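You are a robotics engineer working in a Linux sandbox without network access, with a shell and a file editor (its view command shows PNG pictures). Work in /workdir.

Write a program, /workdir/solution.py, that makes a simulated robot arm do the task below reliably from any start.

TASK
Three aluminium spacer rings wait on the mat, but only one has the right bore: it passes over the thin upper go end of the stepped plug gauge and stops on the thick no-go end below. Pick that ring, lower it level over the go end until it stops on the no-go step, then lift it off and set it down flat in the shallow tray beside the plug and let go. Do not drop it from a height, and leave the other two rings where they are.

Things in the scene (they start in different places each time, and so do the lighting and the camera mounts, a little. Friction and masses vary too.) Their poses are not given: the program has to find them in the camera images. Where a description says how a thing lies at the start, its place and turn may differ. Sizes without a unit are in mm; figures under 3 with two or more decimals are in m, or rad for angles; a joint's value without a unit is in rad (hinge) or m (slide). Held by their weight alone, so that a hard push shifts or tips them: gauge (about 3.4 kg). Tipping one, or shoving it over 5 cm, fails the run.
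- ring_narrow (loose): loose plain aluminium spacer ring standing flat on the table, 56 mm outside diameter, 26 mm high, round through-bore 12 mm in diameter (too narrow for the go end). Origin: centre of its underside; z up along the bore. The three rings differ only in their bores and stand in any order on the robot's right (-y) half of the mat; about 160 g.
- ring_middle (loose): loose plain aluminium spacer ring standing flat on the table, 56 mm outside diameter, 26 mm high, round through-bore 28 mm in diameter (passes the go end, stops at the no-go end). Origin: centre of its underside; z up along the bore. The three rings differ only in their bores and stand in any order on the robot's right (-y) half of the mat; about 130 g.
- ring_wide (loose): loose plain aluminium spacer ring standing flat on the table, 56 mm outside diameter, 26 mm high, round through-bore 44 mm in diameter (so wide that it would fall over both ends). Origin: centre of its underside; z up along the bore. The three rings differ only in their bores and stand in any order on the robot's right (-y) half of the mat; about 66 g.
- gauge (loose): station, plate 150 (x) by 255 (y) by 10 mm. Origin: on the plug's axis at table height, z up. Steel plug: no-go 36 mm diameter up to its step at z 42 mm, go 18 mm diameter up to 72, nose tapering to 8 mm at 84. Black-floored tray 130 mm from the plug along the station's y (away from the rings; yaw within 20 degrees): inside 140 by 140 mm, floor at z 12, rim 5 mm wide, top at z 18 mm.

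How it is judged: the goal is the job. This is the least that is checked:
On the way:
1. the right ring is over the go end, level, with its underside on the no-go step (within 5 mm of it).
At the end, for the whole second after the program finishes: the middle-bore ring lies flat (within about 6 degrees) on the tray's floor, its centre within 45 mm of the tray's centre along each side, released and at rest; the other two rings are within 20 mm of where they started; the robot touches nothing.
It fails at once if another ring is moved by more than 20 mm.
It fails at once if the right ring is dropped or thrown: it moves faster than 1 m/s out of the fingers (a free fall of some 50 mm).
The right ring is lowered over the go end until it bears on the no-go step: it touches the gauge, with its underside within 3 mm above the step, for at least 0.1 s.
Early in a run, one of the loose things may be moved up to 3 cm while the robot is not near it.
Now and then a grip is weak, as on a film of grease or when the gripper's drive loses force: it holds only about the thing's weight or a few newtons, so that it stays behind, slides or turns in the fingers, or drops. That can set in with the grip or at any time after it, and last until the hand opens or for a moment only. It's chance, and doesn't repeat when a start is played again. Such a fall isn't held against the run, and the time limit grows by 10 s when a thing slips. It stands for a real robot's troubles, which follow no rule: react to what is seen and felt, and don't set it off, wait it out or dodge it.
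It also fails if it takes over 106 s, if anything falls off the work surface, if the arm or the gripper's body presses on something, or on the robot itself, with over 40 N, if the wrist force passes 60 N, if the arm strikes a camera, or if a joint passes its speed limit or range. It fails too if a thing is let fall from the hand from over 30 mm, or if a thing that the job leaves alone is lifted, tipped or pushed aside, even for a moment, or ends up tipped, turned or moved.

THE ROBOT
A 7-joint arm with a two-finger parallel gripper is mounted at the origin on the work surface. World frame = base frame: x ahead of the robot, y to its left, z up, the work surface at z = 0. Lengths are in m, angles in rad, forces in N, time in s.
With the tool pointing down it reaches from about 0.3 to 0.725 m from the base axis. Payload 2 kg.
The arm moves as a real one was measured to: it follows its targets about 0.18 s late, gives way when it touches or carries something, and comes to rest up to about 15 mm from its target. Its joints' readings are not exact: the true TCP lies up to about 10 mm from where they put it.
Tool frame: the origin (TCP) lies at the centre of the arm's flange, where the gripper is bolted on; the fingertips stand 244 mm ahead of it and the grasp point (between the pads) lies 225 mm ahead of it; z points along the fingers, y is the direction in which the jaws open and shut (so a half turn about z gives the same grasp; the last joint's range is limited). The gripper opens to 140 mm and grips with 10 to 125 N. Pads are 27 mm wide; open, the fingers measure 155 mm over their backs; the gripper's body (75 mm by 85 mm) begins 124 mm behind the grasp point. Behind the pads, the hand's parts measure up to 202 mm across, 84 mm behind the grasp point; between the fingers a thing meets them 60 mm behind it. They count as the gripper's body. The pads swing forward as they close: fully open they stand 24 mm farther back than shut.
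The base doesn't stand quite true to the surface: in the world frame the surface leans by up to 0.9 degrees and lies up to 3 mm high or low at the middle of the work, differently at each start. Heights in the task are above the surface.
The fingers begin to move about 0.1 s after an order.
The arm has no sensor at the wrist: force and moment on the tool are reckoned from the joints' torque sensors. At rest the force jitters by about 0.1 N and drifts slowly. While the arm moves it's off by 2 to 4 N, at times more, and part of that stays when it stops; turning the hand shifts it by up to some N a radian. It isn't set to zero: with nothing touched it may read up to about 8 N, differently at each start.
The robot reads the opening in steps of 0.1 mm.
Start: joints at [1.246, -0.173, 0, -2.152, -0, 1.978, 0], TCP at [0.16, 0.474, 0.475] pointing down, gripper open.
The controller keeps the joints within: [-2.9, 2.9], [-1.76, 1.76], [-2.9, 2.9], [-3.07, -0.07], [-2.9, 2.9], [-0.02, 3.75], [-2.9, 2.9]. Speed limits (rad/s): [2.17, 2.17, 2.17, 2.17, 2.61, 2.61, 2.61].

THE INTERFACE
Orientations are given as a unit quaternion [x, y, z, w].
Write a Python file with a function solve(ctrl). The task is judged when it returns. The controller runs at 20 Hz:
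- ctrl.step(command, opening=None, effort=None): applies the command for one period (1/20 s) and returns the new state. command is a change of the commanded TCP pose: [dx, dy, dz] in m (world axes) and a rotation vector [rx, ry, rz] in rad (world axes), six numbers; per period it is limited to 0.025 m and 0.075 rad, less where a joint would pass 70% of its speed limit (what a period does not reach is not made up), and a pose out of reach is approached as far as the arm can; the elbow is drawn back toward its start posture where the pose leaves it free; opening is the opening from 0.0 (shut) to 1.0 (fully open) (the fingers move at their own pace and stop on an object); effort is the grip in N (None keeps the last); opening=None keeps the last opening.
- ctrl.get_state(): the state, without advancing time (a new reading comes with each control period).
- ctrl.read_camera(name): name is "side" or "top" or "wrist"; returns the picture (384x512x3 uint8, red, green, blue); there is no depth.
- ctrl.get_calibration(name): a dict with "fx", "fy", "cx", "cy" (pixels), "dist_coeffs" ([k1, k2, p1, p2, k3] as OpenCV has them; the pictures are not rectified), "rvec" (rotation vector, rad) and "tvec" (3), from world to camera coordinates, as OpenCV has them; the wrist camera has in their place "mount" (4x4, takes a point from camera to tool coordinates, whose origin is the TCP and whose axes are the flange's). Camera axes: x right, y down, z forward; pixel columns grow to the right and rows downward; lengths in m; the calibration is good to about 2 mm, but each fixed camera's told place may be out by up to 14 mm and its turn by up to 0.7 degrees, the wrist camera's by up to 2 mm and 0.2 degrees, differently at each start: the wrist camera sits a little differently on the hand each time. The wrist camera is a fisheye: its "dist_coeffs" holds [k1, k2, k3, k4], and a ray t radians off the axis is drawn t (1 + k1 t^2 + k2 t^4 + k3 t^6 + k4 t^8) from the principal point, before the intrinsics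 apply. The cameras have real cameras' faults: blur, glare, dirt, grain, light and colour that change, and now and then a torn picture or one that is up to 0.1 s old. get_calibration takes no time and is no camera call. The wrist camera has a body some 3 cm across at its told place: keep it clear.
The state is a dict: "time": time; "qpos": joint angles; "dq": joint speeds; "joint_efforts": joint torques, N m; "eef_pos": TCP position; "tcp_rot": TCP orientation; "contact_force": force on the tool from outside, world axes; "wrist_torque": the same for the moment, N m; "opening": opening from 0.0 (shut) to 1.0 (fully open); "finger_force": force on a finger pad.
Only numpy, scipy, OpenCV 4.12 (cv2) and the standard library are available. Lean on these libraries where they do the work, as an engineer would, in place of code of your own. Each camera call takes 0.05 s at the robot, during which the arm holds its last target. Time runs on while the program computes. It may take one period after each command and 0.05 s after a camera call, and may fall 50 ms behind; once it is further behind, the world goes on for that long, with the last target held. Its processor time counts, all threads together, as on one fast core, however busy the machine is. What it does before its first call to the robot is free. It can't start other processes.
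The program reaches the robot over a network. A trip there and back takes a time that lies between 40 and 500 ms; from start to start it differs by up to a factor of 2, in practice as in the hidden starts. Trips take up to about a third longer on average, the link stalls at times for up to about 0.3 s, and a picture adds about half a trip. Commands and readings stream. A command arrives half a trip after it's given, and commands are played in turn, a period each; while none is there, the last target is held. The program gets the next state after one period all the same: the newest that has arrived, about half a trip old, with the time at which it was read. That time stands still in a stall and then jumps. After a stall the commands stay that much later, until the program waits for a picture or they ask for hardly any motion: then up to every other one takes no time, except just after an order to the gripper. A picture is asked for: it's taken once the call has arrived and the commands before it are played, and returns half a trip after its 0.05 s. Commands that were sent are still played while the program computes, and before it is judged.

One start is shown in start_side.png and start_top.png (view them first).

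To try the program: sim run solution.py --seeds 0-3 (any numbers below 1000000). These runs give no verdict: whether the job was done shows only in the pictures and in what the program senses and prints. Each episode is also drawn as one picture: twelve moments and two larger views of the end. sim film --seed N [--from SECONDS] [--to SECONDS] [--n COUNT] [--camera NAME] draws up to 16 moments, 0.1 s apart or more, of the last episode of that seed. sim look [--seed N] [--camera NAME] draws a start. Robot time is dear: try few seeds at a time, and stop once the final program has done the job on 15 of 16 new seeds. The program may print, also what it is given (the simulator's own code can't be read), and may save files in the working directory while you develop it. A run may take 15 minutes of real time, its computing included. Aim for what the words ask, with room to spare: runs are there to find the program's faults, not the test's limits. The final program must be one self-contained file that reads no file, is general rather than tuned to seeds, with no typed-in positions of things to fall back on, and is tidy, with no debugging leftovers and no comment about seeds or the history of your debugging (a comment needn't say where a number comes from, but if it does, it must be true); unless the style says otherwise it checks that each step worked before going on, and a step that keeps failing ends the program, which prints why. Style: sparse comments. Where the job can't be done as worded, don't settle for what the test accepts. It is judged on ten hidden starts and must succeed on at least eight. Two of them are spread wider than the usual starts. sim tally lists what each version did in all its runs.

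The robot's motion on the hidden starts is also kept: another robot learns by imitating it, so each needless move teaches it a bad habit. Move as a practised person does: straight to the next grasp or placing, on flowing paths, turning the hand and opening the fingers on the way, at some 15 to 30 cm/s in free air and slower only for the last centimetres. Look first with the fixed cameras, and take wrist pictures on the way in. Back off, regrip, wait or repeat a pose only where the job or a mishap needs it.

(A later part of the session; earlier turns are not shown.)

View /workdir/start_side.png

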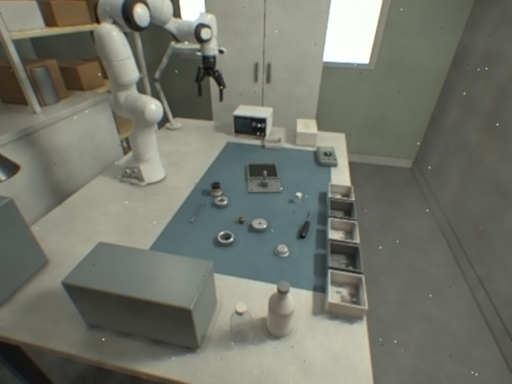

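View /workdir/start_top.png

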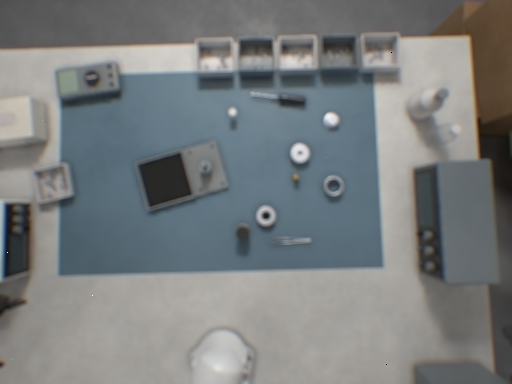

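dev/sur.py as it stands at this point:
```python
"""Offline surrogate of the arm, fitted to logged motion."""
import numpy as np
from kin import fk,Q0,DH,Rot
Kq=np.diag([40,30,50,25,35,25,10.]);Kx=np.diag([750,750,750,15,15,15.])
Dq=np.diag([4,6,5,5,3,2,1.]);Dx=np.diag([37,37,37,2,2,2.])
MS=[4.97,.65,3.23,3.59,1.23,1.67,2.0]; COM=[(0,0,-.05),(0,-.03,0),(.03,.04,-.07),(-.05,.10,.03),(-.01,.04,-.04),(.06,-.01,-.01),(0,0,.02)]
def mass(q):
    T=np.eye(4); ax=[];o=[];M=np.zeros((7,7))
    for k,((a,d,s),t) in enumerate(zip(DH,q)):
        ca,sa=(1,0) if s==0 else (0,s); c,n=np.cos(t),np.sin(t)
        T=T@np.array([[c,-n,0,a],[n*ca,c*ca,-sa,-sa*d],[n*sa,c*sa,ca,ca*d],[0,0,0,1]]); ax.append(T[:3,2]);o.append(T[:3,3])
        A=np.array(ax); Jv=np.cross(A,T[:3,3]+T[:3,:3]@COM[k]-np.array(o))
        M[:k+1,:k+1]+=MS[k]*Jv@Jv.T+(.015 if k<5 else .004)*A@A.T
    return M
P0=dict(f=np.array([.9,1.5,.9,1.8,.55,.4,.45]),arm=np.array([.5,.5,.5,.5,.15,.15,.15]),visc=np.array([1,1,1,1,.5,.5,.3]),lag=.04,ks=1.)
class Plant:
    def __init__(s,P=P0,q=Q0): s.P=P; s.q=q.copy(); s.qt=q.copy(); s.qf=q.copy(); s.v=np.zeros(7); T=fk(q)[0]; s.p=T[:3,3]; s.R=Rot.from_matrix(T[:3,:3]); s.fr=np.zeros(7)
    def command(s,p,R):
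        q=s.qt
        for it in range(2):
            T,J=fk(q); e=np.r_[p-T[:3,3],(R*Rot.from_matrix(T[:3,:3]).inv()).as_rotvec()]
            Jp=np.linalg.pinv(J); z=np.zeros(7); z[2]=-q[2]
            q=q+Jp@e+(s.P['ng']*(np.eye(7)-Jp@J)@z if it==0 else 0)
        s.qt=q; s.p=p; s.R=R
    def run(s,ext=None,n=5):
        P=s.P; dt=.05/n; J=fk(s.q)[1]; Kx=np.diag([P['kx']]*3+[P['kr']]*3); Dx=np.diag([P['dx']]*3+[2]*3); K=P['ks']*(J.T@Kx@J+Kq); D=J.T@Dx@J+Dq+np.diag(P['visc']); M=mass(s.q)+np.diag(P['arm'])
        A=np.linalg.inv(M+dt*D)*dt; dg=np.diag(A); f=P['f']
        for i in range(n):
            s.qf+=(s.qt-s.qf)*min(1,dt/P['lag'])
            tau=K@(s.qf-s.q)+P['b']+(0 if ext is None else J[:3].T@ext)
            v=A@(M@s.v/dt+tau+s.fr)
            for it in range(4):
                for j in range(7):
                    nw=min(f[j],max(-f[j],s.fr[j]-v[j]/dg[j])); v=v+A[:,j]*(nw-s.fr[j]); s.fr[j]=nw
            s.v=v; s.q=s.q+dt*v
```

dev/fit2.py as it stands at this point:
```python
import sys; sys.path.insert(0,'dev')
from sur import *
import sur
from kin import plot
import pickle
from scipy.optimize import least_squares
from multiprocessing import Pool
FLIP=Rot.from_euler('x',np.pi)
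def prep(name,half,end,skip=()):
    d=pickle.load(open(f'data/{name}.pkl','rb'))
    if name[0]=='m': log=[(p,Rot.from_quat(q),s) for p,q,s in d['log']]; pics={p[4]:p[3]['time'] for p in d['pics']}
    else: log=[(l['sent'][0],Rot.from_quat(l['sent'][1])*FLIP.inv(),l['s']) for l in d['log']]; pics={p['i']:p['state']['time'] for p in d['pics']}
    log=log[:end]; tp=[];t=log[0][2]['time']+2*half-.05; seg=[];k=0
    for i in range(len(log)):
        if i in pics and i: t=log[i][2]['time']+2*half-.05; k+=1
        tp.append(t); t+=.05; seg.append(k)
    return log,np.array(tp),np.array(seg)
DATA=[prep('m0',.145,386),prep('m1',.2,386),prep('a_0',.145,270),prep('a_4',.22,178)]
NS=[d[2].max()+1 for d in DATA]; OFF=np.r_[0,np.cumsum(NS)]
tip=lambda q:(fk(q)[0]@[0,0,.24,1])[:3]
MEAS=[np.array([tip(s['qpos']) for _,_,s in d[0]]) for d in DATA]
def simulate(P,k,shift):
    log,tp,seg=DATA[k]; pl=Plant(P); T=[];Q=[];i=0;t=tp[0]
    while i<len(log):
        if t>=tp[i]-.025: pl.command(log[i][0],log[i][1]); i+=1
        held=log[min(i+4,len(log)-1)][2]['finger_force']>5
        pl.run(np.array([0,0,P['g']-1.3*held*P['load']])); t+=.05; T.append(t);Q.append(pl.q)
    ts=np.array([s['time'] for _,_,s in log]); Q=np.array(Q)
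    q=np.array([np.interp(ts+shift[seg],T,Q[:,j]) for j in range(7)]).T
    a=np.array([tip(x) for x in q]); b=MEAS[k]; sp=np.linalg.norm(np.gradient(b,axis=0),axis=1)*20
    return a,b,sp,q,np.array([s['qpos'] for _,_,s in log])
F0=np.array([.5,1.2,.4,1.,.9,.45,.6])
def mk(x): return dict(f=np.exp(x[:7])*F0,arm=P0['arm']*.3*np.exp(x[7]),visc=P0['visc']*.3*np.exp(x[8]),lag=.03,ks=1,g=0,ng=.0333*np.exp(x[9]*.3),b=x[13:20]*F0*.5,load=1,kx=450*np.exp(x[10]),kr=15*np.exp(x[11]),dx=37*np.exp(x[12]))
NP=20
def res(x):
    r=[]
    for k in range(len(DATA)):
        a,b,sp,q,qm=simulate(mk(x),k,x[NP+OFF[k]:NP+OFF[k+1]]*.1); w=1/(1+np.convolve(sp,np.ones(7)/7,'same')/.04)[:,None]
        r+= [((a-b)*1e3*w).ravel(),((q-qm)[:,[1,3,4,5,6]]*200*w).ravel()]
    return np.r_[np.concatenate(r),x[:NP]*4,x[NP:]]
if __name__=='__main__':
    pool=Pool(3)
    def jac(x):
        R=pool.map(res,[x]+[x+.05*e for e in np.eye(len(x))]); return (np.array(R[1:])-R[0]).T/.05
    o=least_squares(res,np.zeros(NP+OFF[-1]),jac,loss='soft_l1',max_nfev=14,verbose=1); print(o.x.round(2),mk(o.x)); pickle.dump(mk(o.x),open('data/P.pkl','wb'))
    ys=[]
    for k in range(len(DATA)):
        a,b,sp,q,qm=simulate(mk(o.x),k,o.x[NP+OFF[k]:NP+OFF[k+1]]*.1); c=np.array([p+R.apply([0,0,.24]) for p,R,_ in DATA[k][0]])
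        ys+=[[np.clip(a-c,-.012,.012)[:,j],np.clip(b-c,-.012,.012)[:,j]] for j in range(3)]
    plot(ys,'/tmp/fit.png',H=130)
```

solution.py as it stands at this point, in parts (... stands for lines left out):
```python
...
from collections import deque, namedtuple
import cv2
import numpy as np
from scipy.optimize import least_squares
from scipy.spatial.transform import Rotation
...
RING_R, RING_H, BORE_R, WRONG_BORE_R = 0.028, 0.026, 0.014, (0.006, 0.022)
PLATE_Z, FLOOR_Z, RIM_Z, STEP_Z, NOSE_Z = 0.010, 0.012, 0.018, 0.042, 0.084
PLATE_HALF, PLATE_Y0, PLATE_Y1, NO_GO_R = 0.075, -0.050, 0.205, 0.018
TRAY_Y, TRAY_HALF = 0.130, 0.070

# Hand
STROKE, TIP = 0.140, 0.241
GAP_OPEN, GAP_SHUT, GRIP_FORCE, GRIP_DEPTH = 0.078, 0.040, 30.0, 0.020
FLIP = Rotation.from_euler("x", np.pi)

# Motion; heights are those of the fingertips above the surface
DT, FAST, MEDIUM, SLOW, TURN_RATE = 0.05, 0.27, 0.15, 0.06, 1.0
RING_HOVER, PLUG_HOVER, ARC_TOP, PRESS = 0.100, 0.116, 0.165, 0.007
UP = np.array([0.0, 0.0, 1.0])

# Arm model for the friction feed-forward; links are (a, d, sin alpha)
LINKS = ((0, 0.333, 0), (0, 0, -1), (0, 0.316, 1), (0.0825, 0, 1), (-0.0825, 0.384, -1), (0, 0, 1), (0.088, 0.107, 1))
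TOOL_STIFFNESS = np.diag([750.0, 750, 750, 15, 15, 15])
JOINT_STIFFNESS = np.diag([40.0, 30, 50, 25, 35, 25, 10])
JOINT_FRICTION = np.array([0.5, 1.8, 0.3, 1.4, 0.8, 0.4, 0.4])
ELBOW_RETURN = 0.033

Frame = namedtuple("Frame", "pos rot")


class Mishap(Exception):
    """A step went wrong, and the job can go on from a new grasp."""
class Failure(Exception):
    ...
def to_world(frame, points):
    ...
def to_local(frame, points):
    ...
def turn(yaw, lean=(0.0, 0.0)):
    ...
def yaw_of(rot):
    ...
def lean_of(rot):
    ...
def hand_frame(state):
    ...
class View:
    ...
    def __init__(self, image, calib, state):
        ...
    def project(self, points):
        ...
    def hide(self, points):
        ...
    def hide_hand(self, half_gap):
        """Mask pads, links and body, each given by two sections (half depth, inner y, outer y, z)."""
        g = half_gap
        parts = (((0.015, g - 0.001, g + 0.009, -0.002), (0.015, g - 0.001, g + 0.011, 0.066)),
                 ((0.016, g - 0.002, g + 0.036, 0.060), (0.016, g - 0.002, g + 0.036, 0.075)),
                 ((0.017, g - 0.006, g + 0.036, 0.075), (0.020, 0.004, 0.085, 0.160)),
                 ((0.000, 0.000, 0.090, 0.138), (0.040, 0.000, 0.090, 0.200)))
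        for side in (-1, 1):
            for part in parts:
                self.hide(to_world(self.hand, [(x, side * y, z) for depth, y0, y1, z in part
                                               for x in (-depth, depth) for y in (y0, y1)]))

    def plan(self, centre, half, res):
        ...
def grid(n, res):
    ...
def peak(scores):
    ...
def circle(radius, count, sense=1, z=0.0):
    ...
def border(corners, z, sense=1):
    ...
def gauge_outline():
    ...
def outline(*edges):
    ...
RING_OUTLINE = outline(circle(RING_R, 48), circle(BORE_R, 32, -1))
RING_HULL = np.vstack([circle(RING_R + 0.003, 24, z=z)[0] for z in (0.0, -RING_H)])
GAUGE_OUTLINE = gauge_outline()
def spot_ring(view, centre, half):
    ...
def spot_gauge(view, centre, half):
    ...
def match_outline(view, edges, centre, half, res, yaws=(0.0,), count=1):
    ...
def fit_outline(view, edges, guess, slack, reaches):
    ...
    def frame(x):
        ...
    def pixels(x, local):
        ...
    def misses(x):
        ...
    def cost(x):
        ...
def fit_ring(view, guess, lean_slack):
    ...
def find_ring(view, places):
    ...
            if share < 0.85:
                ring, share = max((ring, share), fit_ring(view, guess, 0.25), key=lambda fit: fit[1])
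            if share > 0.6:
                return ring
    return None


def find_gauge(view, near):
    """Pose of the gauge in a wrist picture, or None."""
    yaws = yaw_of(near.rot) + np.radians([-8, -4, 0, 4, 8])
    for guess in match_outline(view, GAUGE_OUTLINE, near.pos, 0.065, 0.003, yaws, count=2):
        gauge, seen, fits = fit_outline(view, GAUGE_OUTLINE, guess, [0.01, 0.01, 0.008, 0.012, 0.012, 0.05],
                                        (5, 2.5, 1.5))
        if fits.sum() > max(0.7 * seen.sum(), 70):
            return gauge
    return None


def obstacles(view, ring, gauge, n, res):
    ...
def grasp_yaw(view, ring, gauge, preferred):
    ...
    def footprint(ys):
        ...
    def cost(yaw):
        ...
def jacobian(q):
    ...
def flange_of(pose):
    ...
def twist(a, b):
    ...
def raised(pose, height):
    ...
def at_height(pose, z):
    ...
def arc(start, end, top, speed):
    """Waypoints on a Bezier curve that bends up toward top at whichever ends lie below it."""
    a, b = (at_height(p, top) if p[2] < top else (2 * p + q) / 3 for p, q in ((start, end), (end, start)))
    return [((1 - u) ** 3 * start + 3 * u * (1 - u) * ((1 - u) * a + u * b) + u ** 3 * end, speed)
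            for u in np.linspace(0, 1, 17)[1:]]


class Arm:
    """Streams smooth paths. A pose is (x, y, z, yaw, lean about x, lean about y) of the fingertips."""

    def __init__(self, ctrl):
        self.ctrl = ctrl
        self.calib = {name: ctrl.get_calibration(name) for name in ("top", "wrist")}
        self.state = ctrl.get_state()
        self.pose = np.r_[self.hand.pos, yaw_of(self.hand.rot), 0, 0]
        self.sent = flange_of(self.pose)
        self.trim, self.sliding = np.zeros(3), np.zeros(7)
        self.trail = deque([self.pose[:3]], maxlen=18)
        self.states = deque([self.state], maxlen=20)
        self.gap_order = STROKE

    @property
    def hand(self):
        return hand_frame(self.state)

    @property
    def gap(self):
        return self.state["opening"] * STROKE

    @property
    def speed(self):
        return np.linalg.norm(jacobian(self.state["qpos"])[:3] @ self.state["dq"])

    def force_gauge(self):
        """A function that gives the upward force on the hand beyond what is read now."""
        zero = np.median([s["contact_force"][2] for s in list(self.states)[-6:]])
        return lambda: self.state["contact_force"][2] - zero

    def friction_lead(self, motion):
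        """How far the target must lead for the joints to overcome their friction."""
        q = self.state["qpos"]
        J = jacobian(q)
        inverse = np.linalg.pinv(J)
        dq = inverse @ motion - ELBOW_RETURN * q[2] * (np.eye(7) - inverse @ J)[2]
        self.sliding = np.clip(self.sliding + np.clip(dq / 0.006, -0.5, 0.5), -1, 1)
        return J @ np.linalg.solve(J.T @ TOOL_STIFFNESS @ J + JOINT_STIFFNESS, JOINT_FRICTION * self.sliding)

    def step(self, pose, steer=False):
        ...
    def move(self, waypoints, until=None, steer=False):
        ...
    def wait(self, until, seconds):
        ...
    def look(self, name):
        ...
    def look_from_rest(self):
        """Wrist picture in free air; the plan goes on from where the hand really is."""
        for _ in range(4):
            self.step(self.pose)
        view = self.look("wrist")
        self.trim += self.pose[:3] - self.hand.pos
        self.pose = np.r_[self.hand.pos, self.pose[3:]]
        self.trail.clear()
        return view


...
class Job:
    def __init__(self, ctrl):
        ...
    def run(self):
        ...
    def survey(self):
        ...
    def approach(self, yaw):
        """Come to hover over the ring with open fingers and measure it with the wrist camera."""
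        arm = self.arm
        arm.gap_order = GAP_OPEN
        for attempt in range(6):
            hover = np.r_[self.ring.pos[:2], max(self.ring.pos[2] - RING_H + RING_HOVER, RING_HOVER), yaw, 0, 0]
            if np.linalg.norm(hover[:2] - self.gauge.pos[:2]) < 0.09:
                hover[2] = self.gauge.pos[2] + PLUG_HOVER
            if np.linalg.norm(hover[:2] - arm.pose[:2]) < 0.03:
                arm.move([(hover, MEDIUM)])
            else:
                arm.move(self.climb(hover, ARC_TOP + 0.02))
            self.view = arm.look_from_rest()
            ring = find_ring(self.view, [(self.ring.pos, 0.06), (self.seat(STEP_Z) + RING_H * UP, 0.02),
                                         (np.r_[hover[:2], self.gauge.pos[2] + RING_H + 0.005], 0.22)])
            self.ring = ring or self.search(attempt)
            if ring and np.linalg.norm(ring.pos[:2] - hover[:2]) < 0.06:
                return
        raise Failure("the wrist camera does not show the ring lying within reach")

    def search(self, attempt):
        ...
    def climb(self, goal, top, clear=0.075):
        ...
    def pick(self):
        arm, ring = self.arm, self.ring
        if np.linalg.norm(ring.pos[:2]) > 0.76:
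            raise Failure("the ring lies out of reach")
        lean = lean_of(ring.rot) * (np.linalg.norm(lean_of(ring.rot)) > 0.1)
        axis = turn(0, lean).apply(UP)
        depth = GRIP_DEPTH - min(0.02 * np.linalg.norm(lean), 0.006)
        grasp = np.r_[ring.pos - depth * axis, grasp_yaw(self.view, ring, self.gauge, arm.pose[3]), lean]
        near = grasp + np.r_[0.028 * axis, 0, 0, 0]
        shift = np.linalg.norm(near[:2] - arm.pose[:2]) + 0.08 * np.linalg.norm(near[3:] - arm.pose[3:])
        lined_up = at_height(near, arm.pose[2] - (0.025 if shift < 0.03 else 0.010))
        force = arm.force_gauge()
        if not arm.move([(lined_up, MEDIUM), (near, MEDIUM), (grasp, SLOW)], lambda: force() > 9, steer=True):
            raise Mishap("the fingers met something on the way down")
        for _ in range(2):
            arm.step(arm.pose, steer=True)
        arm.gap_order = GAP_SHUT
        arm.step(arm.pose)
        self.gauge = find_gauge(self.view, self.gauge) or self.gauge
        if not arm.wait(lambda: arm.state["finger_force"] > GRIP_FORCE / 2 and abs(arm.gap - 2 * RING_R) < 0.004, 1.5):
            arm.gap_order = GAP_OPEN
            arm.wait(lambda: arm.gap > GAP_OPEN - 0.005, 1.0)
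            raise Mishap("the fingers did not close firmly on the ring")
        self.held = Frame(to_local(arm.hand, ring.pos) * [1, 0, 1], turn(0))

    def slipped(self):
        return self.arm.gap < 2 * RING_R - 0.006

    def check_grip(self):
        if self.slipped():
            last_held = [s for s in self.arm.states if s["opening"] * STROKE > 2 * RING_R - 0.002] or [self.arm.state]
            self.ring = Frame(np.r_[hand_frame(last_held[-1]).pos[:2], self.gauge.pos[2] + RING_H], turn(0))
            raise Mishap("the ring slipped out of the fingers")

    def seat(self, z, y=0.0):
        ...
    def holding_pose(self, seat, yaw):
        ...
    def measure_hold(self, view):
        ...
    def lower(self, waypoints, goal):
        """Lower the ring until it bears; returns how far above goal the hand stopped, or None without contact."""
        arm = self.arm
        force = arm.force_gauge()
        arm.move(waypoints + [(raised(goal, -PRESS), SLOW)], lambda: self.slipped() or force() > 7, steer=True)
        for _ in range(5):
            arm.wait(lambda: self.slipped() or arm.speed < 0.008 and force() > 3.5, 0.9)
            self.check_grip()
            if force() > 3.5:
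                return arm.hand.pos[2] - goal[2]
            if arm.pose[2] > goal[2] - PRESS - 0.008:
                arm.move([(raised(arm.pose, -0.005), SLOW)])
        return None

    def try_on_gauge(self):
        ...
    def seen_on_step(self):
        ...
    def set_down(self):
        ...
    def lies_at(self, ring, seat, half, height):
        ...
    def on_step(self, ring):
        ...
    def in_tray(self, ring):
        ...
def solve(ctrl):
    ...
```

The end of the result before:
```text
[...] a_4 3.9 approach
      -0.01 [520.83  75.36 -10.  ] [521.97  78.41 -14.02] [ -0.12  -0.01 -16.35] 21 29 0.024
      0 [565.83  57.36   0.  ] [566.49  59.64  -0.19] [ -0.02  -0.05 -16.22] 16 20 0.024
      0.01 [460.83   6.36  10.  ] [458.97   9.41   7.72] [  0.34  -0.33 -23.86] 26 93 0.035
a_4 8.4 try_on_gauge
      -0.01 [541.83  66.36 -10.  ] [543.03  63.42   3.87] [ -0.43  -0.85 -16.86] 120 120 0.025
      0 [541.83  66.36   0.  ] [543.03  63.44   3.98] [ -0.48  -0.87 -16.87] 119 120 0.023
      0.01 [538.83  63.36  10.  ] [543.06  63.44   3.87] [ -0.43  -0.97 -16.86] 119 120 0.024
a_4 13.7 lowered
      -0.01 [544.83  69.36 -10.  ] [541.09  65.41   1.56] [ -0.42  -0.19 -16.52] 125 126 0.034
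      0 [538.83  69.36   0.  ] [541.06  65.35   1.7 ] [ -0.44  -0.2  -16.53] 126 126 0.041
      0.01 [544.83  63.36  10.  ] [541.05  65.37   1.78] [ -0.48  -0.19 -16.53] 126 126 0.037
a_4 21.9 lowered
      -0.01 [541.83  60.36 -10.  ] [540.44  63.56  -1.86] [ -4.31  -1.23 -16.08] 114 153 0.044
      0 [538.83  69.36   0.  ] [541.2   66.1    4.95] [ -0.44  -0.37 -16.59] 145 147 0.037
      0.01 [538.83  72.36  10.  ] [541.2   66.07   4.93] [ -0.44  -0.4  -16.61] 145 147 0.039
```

```bash
while pgrep -f fit2.py >/dev/null; do sleep 5; done & sleep 1; for i in $(seq 200); do grep -q "'lag'" /tmp/fit.txt && break; sleep 5; done; sleep 8; cat /tmp/fit.txt; kill %1 2>/dev/null
```

View /tmp/fit.png

```text
The maximum number of function evaluations is exceeded.
Function evaluations 14, initial cost 4.4537e+03, final cost 5.6521e+02, first-order optimality 1.64e+01.
[ 0.22 -0.03 -0.78  0.23  0.16 -0.11 -0.34 -0.58  1.12  1.04 -0.08 -0.07
  0.08 -0.42  0.83 -0.02  0.47  0.06 -0.02  0.38  0.1   0.16 -0.24  0.53
 -0.18 -1.04 -0.4  -0.13 -0.23 -0.02 -0.09  0.15  0.21 -1.2   0.11] {'f': array([0.61996738, 1.16373767, 0.18370193, 1.25751691, 1.05406012,
       0.40469026, 0.42917286]), 'arm': array([0.08397205, 0.08397205, 0.08397205, 0.08397205, 0.02519162,
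       0.02519162, 0.02519162]), 'visc': array([0.91920193, 0.91920193, 0.91920193, 0.91920193, 0.45960096,
       0.45960096, 0.27576058]), 'lag': 0.03, 'ks': 1, 'g': 0, 'ng': np.float64(0.04555567319591794), 'b': array([-0.10553411,  0.49531168, -0.00322177,  0.23449934,  0.02664863,
       -0.00415577,  0.11346765]), 'load': 1, 'kx': np.float64(417.2102284493045), 'kr': np.float64(14.037993458234507), 'dx': np.float64(40.17479035341772)}
```

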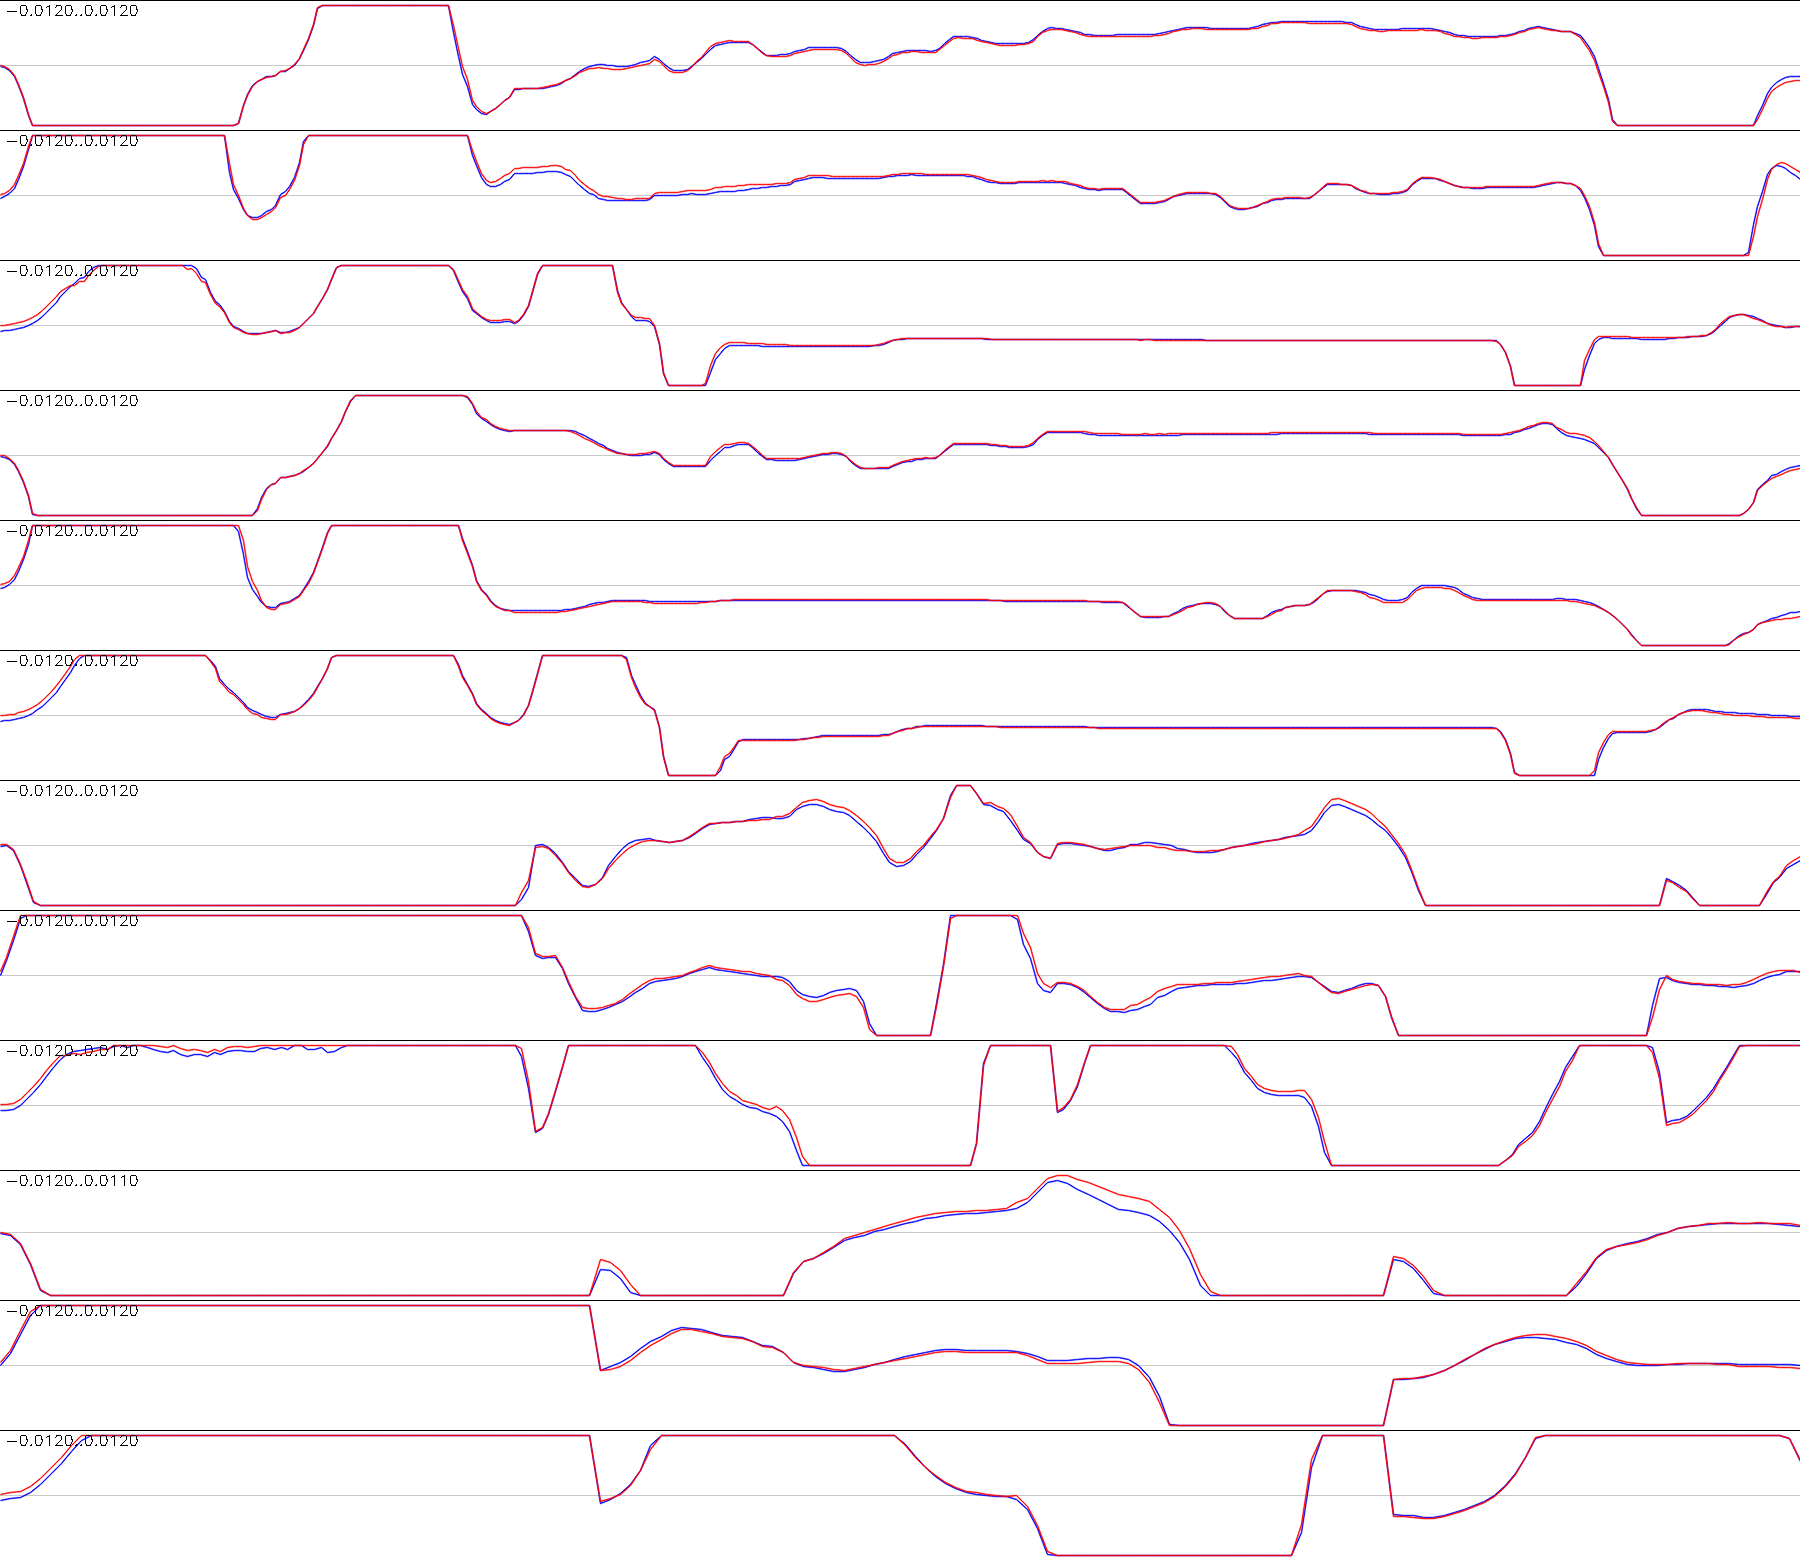

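```bash
cd /workdir; python3 - <<'E'
s=open('solution.py').read()
def rep(a,b):
    global s
    assert s.count(a)==1,(s.count(a),a); s=s.replace(a,b)
rep("np.diag([750.0, 750, 750, 15, 15, 15])","np.diag([410.0, 410, 410, 14, 14, 14])")
rep("JOINT_FRICTION = np.array([0.5, 1.8, 0.3, 1.4, 0.8, 0.4, 0.4])\nELBOW_RETURN = 0.033","JOINT_FRICTION = np.array([0.62, 1.16, 0.2, 1.26, 1.05, 0.4, 0.43])\nFRICTION_BIAS = np.array([0.1, -0.5, 0.0, -0.23, 0.0, 0.0, -0.11])\nELBOW_RETURN, SLIDE_IN, STEER_GAIN = 0.045, 0.006, 1.2")
rep("dq / 0.006","dq / SLIDE_IN"); rep("1.2 * DT","STEER_GAIN * DT")
rep("        return J @ np.linalg.solve(J.T @ TOOL_STIFFNESS @ J + JOINT_STIFFNESS, JOINT_FRICTION * self.sliding)",
"        stiffness = J.T @ TOOL_STIFFNESS @ J + JOINT_STIFFNESS\n        return J @ np.linalg.solve(stiffness, JOINT_FRICTION * self.sliding + FRICTION_BIAS)")
rep("maxlen=18","maxlen=30")
rep("0.165, 0.007","0.165, 0.012")
rep("""    for guess in match_outline(view, GAUGE_OUTLINE, near.pos, 0.065, 0.003, yaws, count=2):
        gauge, seen, fits = fit_outline(view, GAUGE_OUTLINE, guess, [0.01, 0.01, 0.008, 0.012, 0.012, 0.05],
                                        (5, 2.5, 1.5))
        if fits.sum() > max(0.7 * seen.sum(), 70):
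            return gauge
    return None
""","""    best, best_share = None, 0.85
    for rise in rises:
        guess = next(match_outline(view, GAUGE_OUTLINE, near.pos + rise * UP, 0.065, 0.003, yaws))
        gauge, seen, fits = fit_outline(view, GAUGE_OUTLINE, guess, [0.01, 0.01, z_slack, 0.012, 0.012, 0.05],
                                        (5, 2.5, 1.5))
        share = fits.sum() / max(seen.sum(), 70)
        if share > best_share:
            best, best_share = gauge, share
        if share > 0.94:
            break
    return best
""")
rep("def find_gauge(view, near):\n    \"\"\"Pose of the gauge in a wrist picture, or None.\"\"\"","def find_gauge(view, near, z_slack=0.008, rises=(0.0, 0.008, -0.008, 0.016)):\n    \"\"\"Pose of the gauge in a wrist picture, or None; rises are the heights above near to start from.\"\"\"")
rep("self.gauge = find_gauge(self.view, self.gauge) or self.gauge","self.gauge = find_gauge(self.view, self.gauge, 0.001, (0.0,)) or self.gauge")
rep("((0.017, g - 0.006, g + 0.036, 0.075), (0.020, 0.004, 0.085, 0.160))","((0.015, g - 0.006, g + 0.034, 0.075), (0.015, 0.006, 0.075, 0.150))")
rep("((0.016, g - 0.002, g + 0.036, 0.060), (0.016, g - 0.002, g + 0.036, 0.075))","((0.014, g - 0.002, g + 0.032, 0.060), (0.015, g - 0.002, g + 0.034, 0.075))")
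rep("""        self.trim += self.pose[:3] - self.hand.pos
        self.pose = np.r_[self.hand.pos, self.pose[3:]]
""","""        error = self.hand.pos - self.pose[:3]
        error[2] -= np.clip(error[2], -0.005, 0.005)  # a small height error is overshoot and does not last
        self.trim -= error
        self.pose = self.pose + np.r_[error, 0, 0, 0]
""")
rep("abs(arm.gap - 2 * RING_R) < 0.004","abs(arm.gap - GAP_HELD) < 0.004")
rep("GAP_OPEN, GAP_SHUT, GRIP_FORCE, GRIP_DEPTH = 0.078, 0.040, 30.0, 0.020","GAP_OPEN, GAP_HELD, GAP_SHUT = 0.078, 0.054, 0.040\nGRIP_FORCE, GRIP_DEPTH = 30.0, 0.020")
rep("self.arm.gap < 2 * RING_R - 0.006","self.arm.gap < GAP_HELD - 0.006")
rep("STROKE > 2 * RING_R - 0.002]","STROKE > GAP_HELD - 0.003]")
rep("""        force = arm.force_gauge()
        arm.move(waypoints + [(raised(goal, -PRESS), SLOW)], lambda: self.slipped() or force() > 7, steer=True)
        for _ in range(5):
            arm.wait(lambda: self.slipped() or arm.speed < 0.008 and force() > 3.5, 0.9)
            self.check_grip()
            if force() > 3.5:
                return arm.hand.pos[2] - goal[2]
            if arm.pose[2] > goal[2] - PRESS - 0.008:
                arm.move([(raised(arm.pose, -0.005), SLOW)])
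        return None
""","""        for _ in range(3):
            arm.move(waypoints + [(raised(goal, -depth), SLOW)], lambda: self.slipped() or arm.push > 8, steer=True)
            arm.wait(lambda: self.slipped() or arm.resting, 1.5)
            self.check_grip()
            if arm.hand.pos[2] - arm.pose[2] > PRESS / 2:
                return arm.hand.pos[2] - goal[2]
            waypoints, depth = [], depth + PRESS / 2
        return None
""")
rep("""        arm = self.arm
        for _ in range(3):
            arm.move(waypoints""","""        arm, depth = self.arm, PRESS
        for _ in range(3):
            arm.move(waypoints""")
rep("""    @property
    def speed(self):
        return np.linalg.norm(jacobian(self.state["qpos"])[:3] @ self.state["dq"])

    def force_gauge(self):
        \"\"\"A function that gives the upward force on the hand beyond what is read now.\"\"\"
        zero = np.median([s["contact_force"][2] for s in list(self.states)[-6:]])
        return lambda: self.state["contact_force"][2] - zero
""","""    @property
    def resting(self):
        older = [s for s in self.states if s["time"] < self.state["time"] - 0.12]
        return bool(older) and abs(self.hand.pos[2] - hand_frame(older[-1]).pos[2]) < 0.0008

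    @property
    def push(self):
        \"\"\"Upward force on the hand beyond the last reading in free air, held over two readings.\"\"\"
        return min(self.states[-1]["contact_force"][2], self.states[-2]["contact_force"][2]) - self.force_zero
""")
rep("        self.gap_order = STROKE\n","        self.gap_order, self.force_zero = STROKE, self.state[\"contact_force\"][2]\n")
rep("        self.trail.clear()\n","        self.force_zero = self.state[\"contact_force\"][2]\n        self.trail.clear()\n")
rep("        force = arm.force_gauge()\n",""); rep("lambda: force() > 9","lambda: arm.push > 8")
rep("if np.linalg.norm(hover[:2] - arm.pose[:2]) < 0.03:","if np.linalg.norm(hover[:2] - arm.pose[:2]) < 0.03 or abs(hover[2] - arm.pose[2]) < 0.025 and \\\n                    np.linalg.norm(hover[:2] - arm.pose[:2]) < 0.06:")
open('solution.py','w').write(s)
s=open('dev/sur.py').read()
s=s.replace("def run(s,ext=None,n=5):","def run(s,ext=None,n=5,floor=None):").replace("        for i in range(n):\n","        z0=fk(s.q)[0]; z0=(z0@[0,0,.241,1])[2]; q0=s.q.copy(); s.fc=0\n        for i in range(n):\n            if floor is not None: s.fc=max(0,4000*(floor-z0-J[2]@(s.q-q0))-(100*J[2]@s.v if floor>z0+J[2]@(s.q-q0) else 0))\n").replace("J[:3].T@ext)","J[:3].T@ext)+J[2]*s.fc")
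open('dev/sur.py','w').write(s)
E
cat > dev/mock.py <<'E'
import sys; sys.path.insert(0,'dev'); sys.path.insert(0,'.')
import solution as S
from sur import *
import pickle,io,contextlib
from multiprocessing import Pool
PP=pickle.load(open('data/P.pkl','rb')); PP['lag']=.03
class Fake:
    def __init__(s,seed):
        r=s.r=np.random.default_rng(seed); P=dict(PP); P['f']=PP['f']*r.uniform(.88,1.12,7); s.pl=Plant(P); s.h=int(r.integers(3,6)); s.t=0; s.queue=[None]*(s.h-1)
        s.ring=np.array([r.uniform(.42,.69),r.uniform(-.37,-.04),.026]); s.plug=np.array([r.uniform(.4,.63),r.uniform(.04,.25),0]); s.gy=r.uniform(-.35,.35); s.yaw=r.choice([0,0,r.uniform(-1.2,1)])
        s.gap=.14; s.go=.14; s.held=None; s.hist=[]; s.rec=[]; s.p=s.pl.p.copy(); s.R=s.pl.R; s.tick(); s.cur=s.hist[-1]; s.pv=[]
    def get_calibration(s,n): return {}
    def hand(s): return S.hand_frame(s.hist[-1])
    def tick(s):
        c=s.queue.pop(0) if s.queue else None
        if c is not None:
            s.p=s.p+c[0][:3]; s.R=Rot.from_rotvec(c[0][3:])*s.R; s.pl.command(s.p,s.R); s.go=c[1]*.14
        floor=None
        if s.held is not None:
            h=s.hand(); s.ring=S.to_world(h,s.held); u=S.to_world(h,s.held-[0,0,.026]); d=np.linalg.norm(u[:2]-s.plug[:2])
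            floor=(.042 if d<.02 else .012 if abs(d-.13)<.02 and s.gauged else 0)+h.pos[2]-u[2]; s.rec.append((d,u[2],s.pl.fc,s.t)); s.gauged|=d<.02
        s.pl.run(np.array([0,0,-1.3*(s.held is not None)]),floor=floor); s.t+=.05
        s.gap=max(s.gap+np.clip(s.go-s.gap,-.01,.01),.054)
        if s.gap<=.054 and s.held is None: s.held=S.to_local(s.hand(),s.ring); s.ge=s.held-[0,0,.02]; s.held=s.held*[1,0,1]; s.gauged=False
        if s.gap>.054: s.held=None
        T=fk(s.pl.q)[0]; s.hist.append(dict(time=s.t,qpos=s.pl.q,dq=s.pl.v,eef_pos=T[:3,3],tcp_rot=Rot.from_matrix(T[:3,:3]).as_quat(),contact_force=np.array([0,0,s.pl.fc-1.3*(s.held is not None)]),opening=s.gap/.14,finger_force=30.*(s.held is not None)))
    def get_state(s): return s.cur
    def step(s,c,opening,effort):
        s.queue.append((np.array(c),opening)); s.tick(); s.cur=s.hist[max(0,len(s.hist)-s.h)]; return s.cur
    def read_camera(s,n):
        while s.queue: s.tick()
        s.tick(); s.cur=s.hist[-1]; s.pv.append((S.hand_frame(s.hist[-1]).pos-S.hand_frame(s.hist[max(-3,-len(s.hist))]).pos)); s.snap=s.ring.copy()
        for i in range(s.h): s.tick()
        s.queue=[None]*(s.h-1)
def trial(a):
    seed,over=a
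    for k,v in over.items(): setattr(S,k,v)
    f=Fake(seed); r=f.r; off=np.r_[r.normal(0,.01,2),0]
    class V:
        def __init__(s,im,c,st): s.hand=S.hand_frame(st)
        def hide(s,p): pass
    S.View=V; S.spot_ring=lambda *a:S.Frame(f.ring+off,S.turn(0)); S.spot_gauge=lambda *a:S.Frame(f.plug+off,S.turn(f.gy)); S.grasp_yaw=lambda *a:f.yaw
    S.find_ring=lambda v,p:S.Frame(f.snap,v.hand.rot if f.held is not None else S.turn(0)); S.find_gauge=lambda v,n,*a:S.Frame(f.plug+(np.r_[r.normal(0,.006,2),0] if a else 0),S.turn(f.gy))
    o=io.StringIO()
    with contextlib.redirect_stdout(o): S.solve(f)
    if o.getvalue().count('\n')>1 or 'done' not in o.getvalue(): print(seed,o.getvalue())
    R=np.array(f.rec); on=(R[:,0]<.02); k=np.argmax(on&(R[:,2]>0)); i=np.arange(len(R))
    return np.r_[np.array([np.linalg.norm(f.ge[:2]),f.ge[2],R[on&(i<k)&(R[:,1]<.080),0].max(),R[on&(i>k)&(R[:,1]<.076),0].max(),np.linalg.norm(f.pv[1][:2]),f.pv[1][2],np.linalg.norm(f.pv[2][:2]),f.pv[2][2]])*1e3,R[:,2].max(),(on&(R[:,2]>0)).sum()*.05,f.t]
if __name__=='__main__':
    pool=Pool(4); np.set_printoptions(precision=1,suppress=True,linewidth=200)
    print('grasp xy, z | in, out | pic motion ring xy z, plug xy z | F, dwell, T')
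    for c in eval(sys.argv[1]):
        R=np.array(pool.map(trial,[(s,c) for s in range(40)]))
        print(c,'\n   mean',R.mean(0),'max',abs(R).max(0))
E
export OMP_NUM_THREADS=1 OPENBLAS_NUM_THREADS=1; time python3 dev/mock.py "[dict(SLIDE_IN=a,STEER_GAIN=g) for a in(.003,.006,.012) for g in(0,.7,1.3)]"
```

```text
grasp xy, z | in, out | pic motion ring xy z, plug xy z | F, dwell, T
{'SLIDE_IN': 0.003, 'STEER_GAIN': 0} 
   mean [ 2.6  1.1  3.   8.2  1.9  0.9  2.3  0.1  8.5  0.8 15.9] max [ 8.9  2.1  9.1 18.7  3.   2.4  3.4  1.4 19.5  1.5 18.1]
{'SLIDE_IN': 0.003, 'STEER_GAIN': 0.7} 
   mean [ 2.1  1.1  2.8  7.5  1.9  0.9  2.3  0.1  8.5  0.8 15.9] max [ 6.1  2.   8.2 19.   3.   2.4  3.4  1.4 20.7  1.6 18. ]
{'SLIDE_IN': 0.003, 'STEER_GAIN': 1.3} 
   mean [ 2.1  1.2  3.   7.   1.9  0.9  2.3  0.1  8.6  0.8 16. ] max [ 5.2  2.1  8.2 19.9  3.   2.4  3.4  1.4 22.2  1.6 18.1]
{'SLIDE_IN': 0.006, 'STEER_GAIN': 0} 
   mean [ 2.4  1.4  3.3  8.6  2.   0.9  2.3  0.1  8.6  0.8 16.1] max [ 6.8  2.2  9.2 18.3  2.9  2.1  3.3  1.6 19.2  1.6 22.2]
{'SLIDE_IN': 0.006, 'STEER_GAIN': 0.7} 
   mean [ 2.3  1.4  3.3  7.8  2.   0.9  2.3  0.2  8.6  0.8 16. ] max [ 5.7  2.2  8.5 19.5  2.9  2.1  3.3  1.6 22.7  1.6 18.1]
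{'SLIDE_IN': 0.006, 'STEER_GAIN': 1.3} 
   mean [ 2.5  1.5  3.3  7.2  2.   0.9  2.3  0.2  8.2  0.8 17. ] max [ 6.4  2.3  8.3 17.5  2.9  2.1  3.3  1.6 10.8  1.8 55.9]
{'SLIDE_IN': 0.012, 'STEER_GAIN': 0} 
   mean [ 2.5  1.6  3.8  9.   2.   0.9  2.3  0.2  8.7  0.8 16. ] max [ 6.8  2.4  9.6 17.4  3.   2.2  3.4  1.1 20.4  1.5 18.1]
{'SLIDE_IN': 0.012, 'STEER_GAIN': 0.7} 
   mean [ 2.5  1.6  3.7  8.2  2.   0.9  2.3  0.2  8.3  0.8 16.9] max [ 6.4  2.4  9.3 20.   3.   2.2  3.4  1.1 10.1  1.6 55.9]
{'SLIDE_IN': 0.012, 'STEER_GAIN': 1.3} 
   mean [ 2.9  1.7  3.8  7.5  2.   0.9  2.3  0.2  8.6  0.8 16. ] max [ 7.3  2.6  8.7 17.9  3.   2.2  3.4  1.1 19.4  1.8 19.3]
38 stopped: the ring is not in the tray after six grasps

38 stopped: the ring is not in the tray after six grasps


real	1m14.721s
user	4m6.529s
sys	0m0.324s
```

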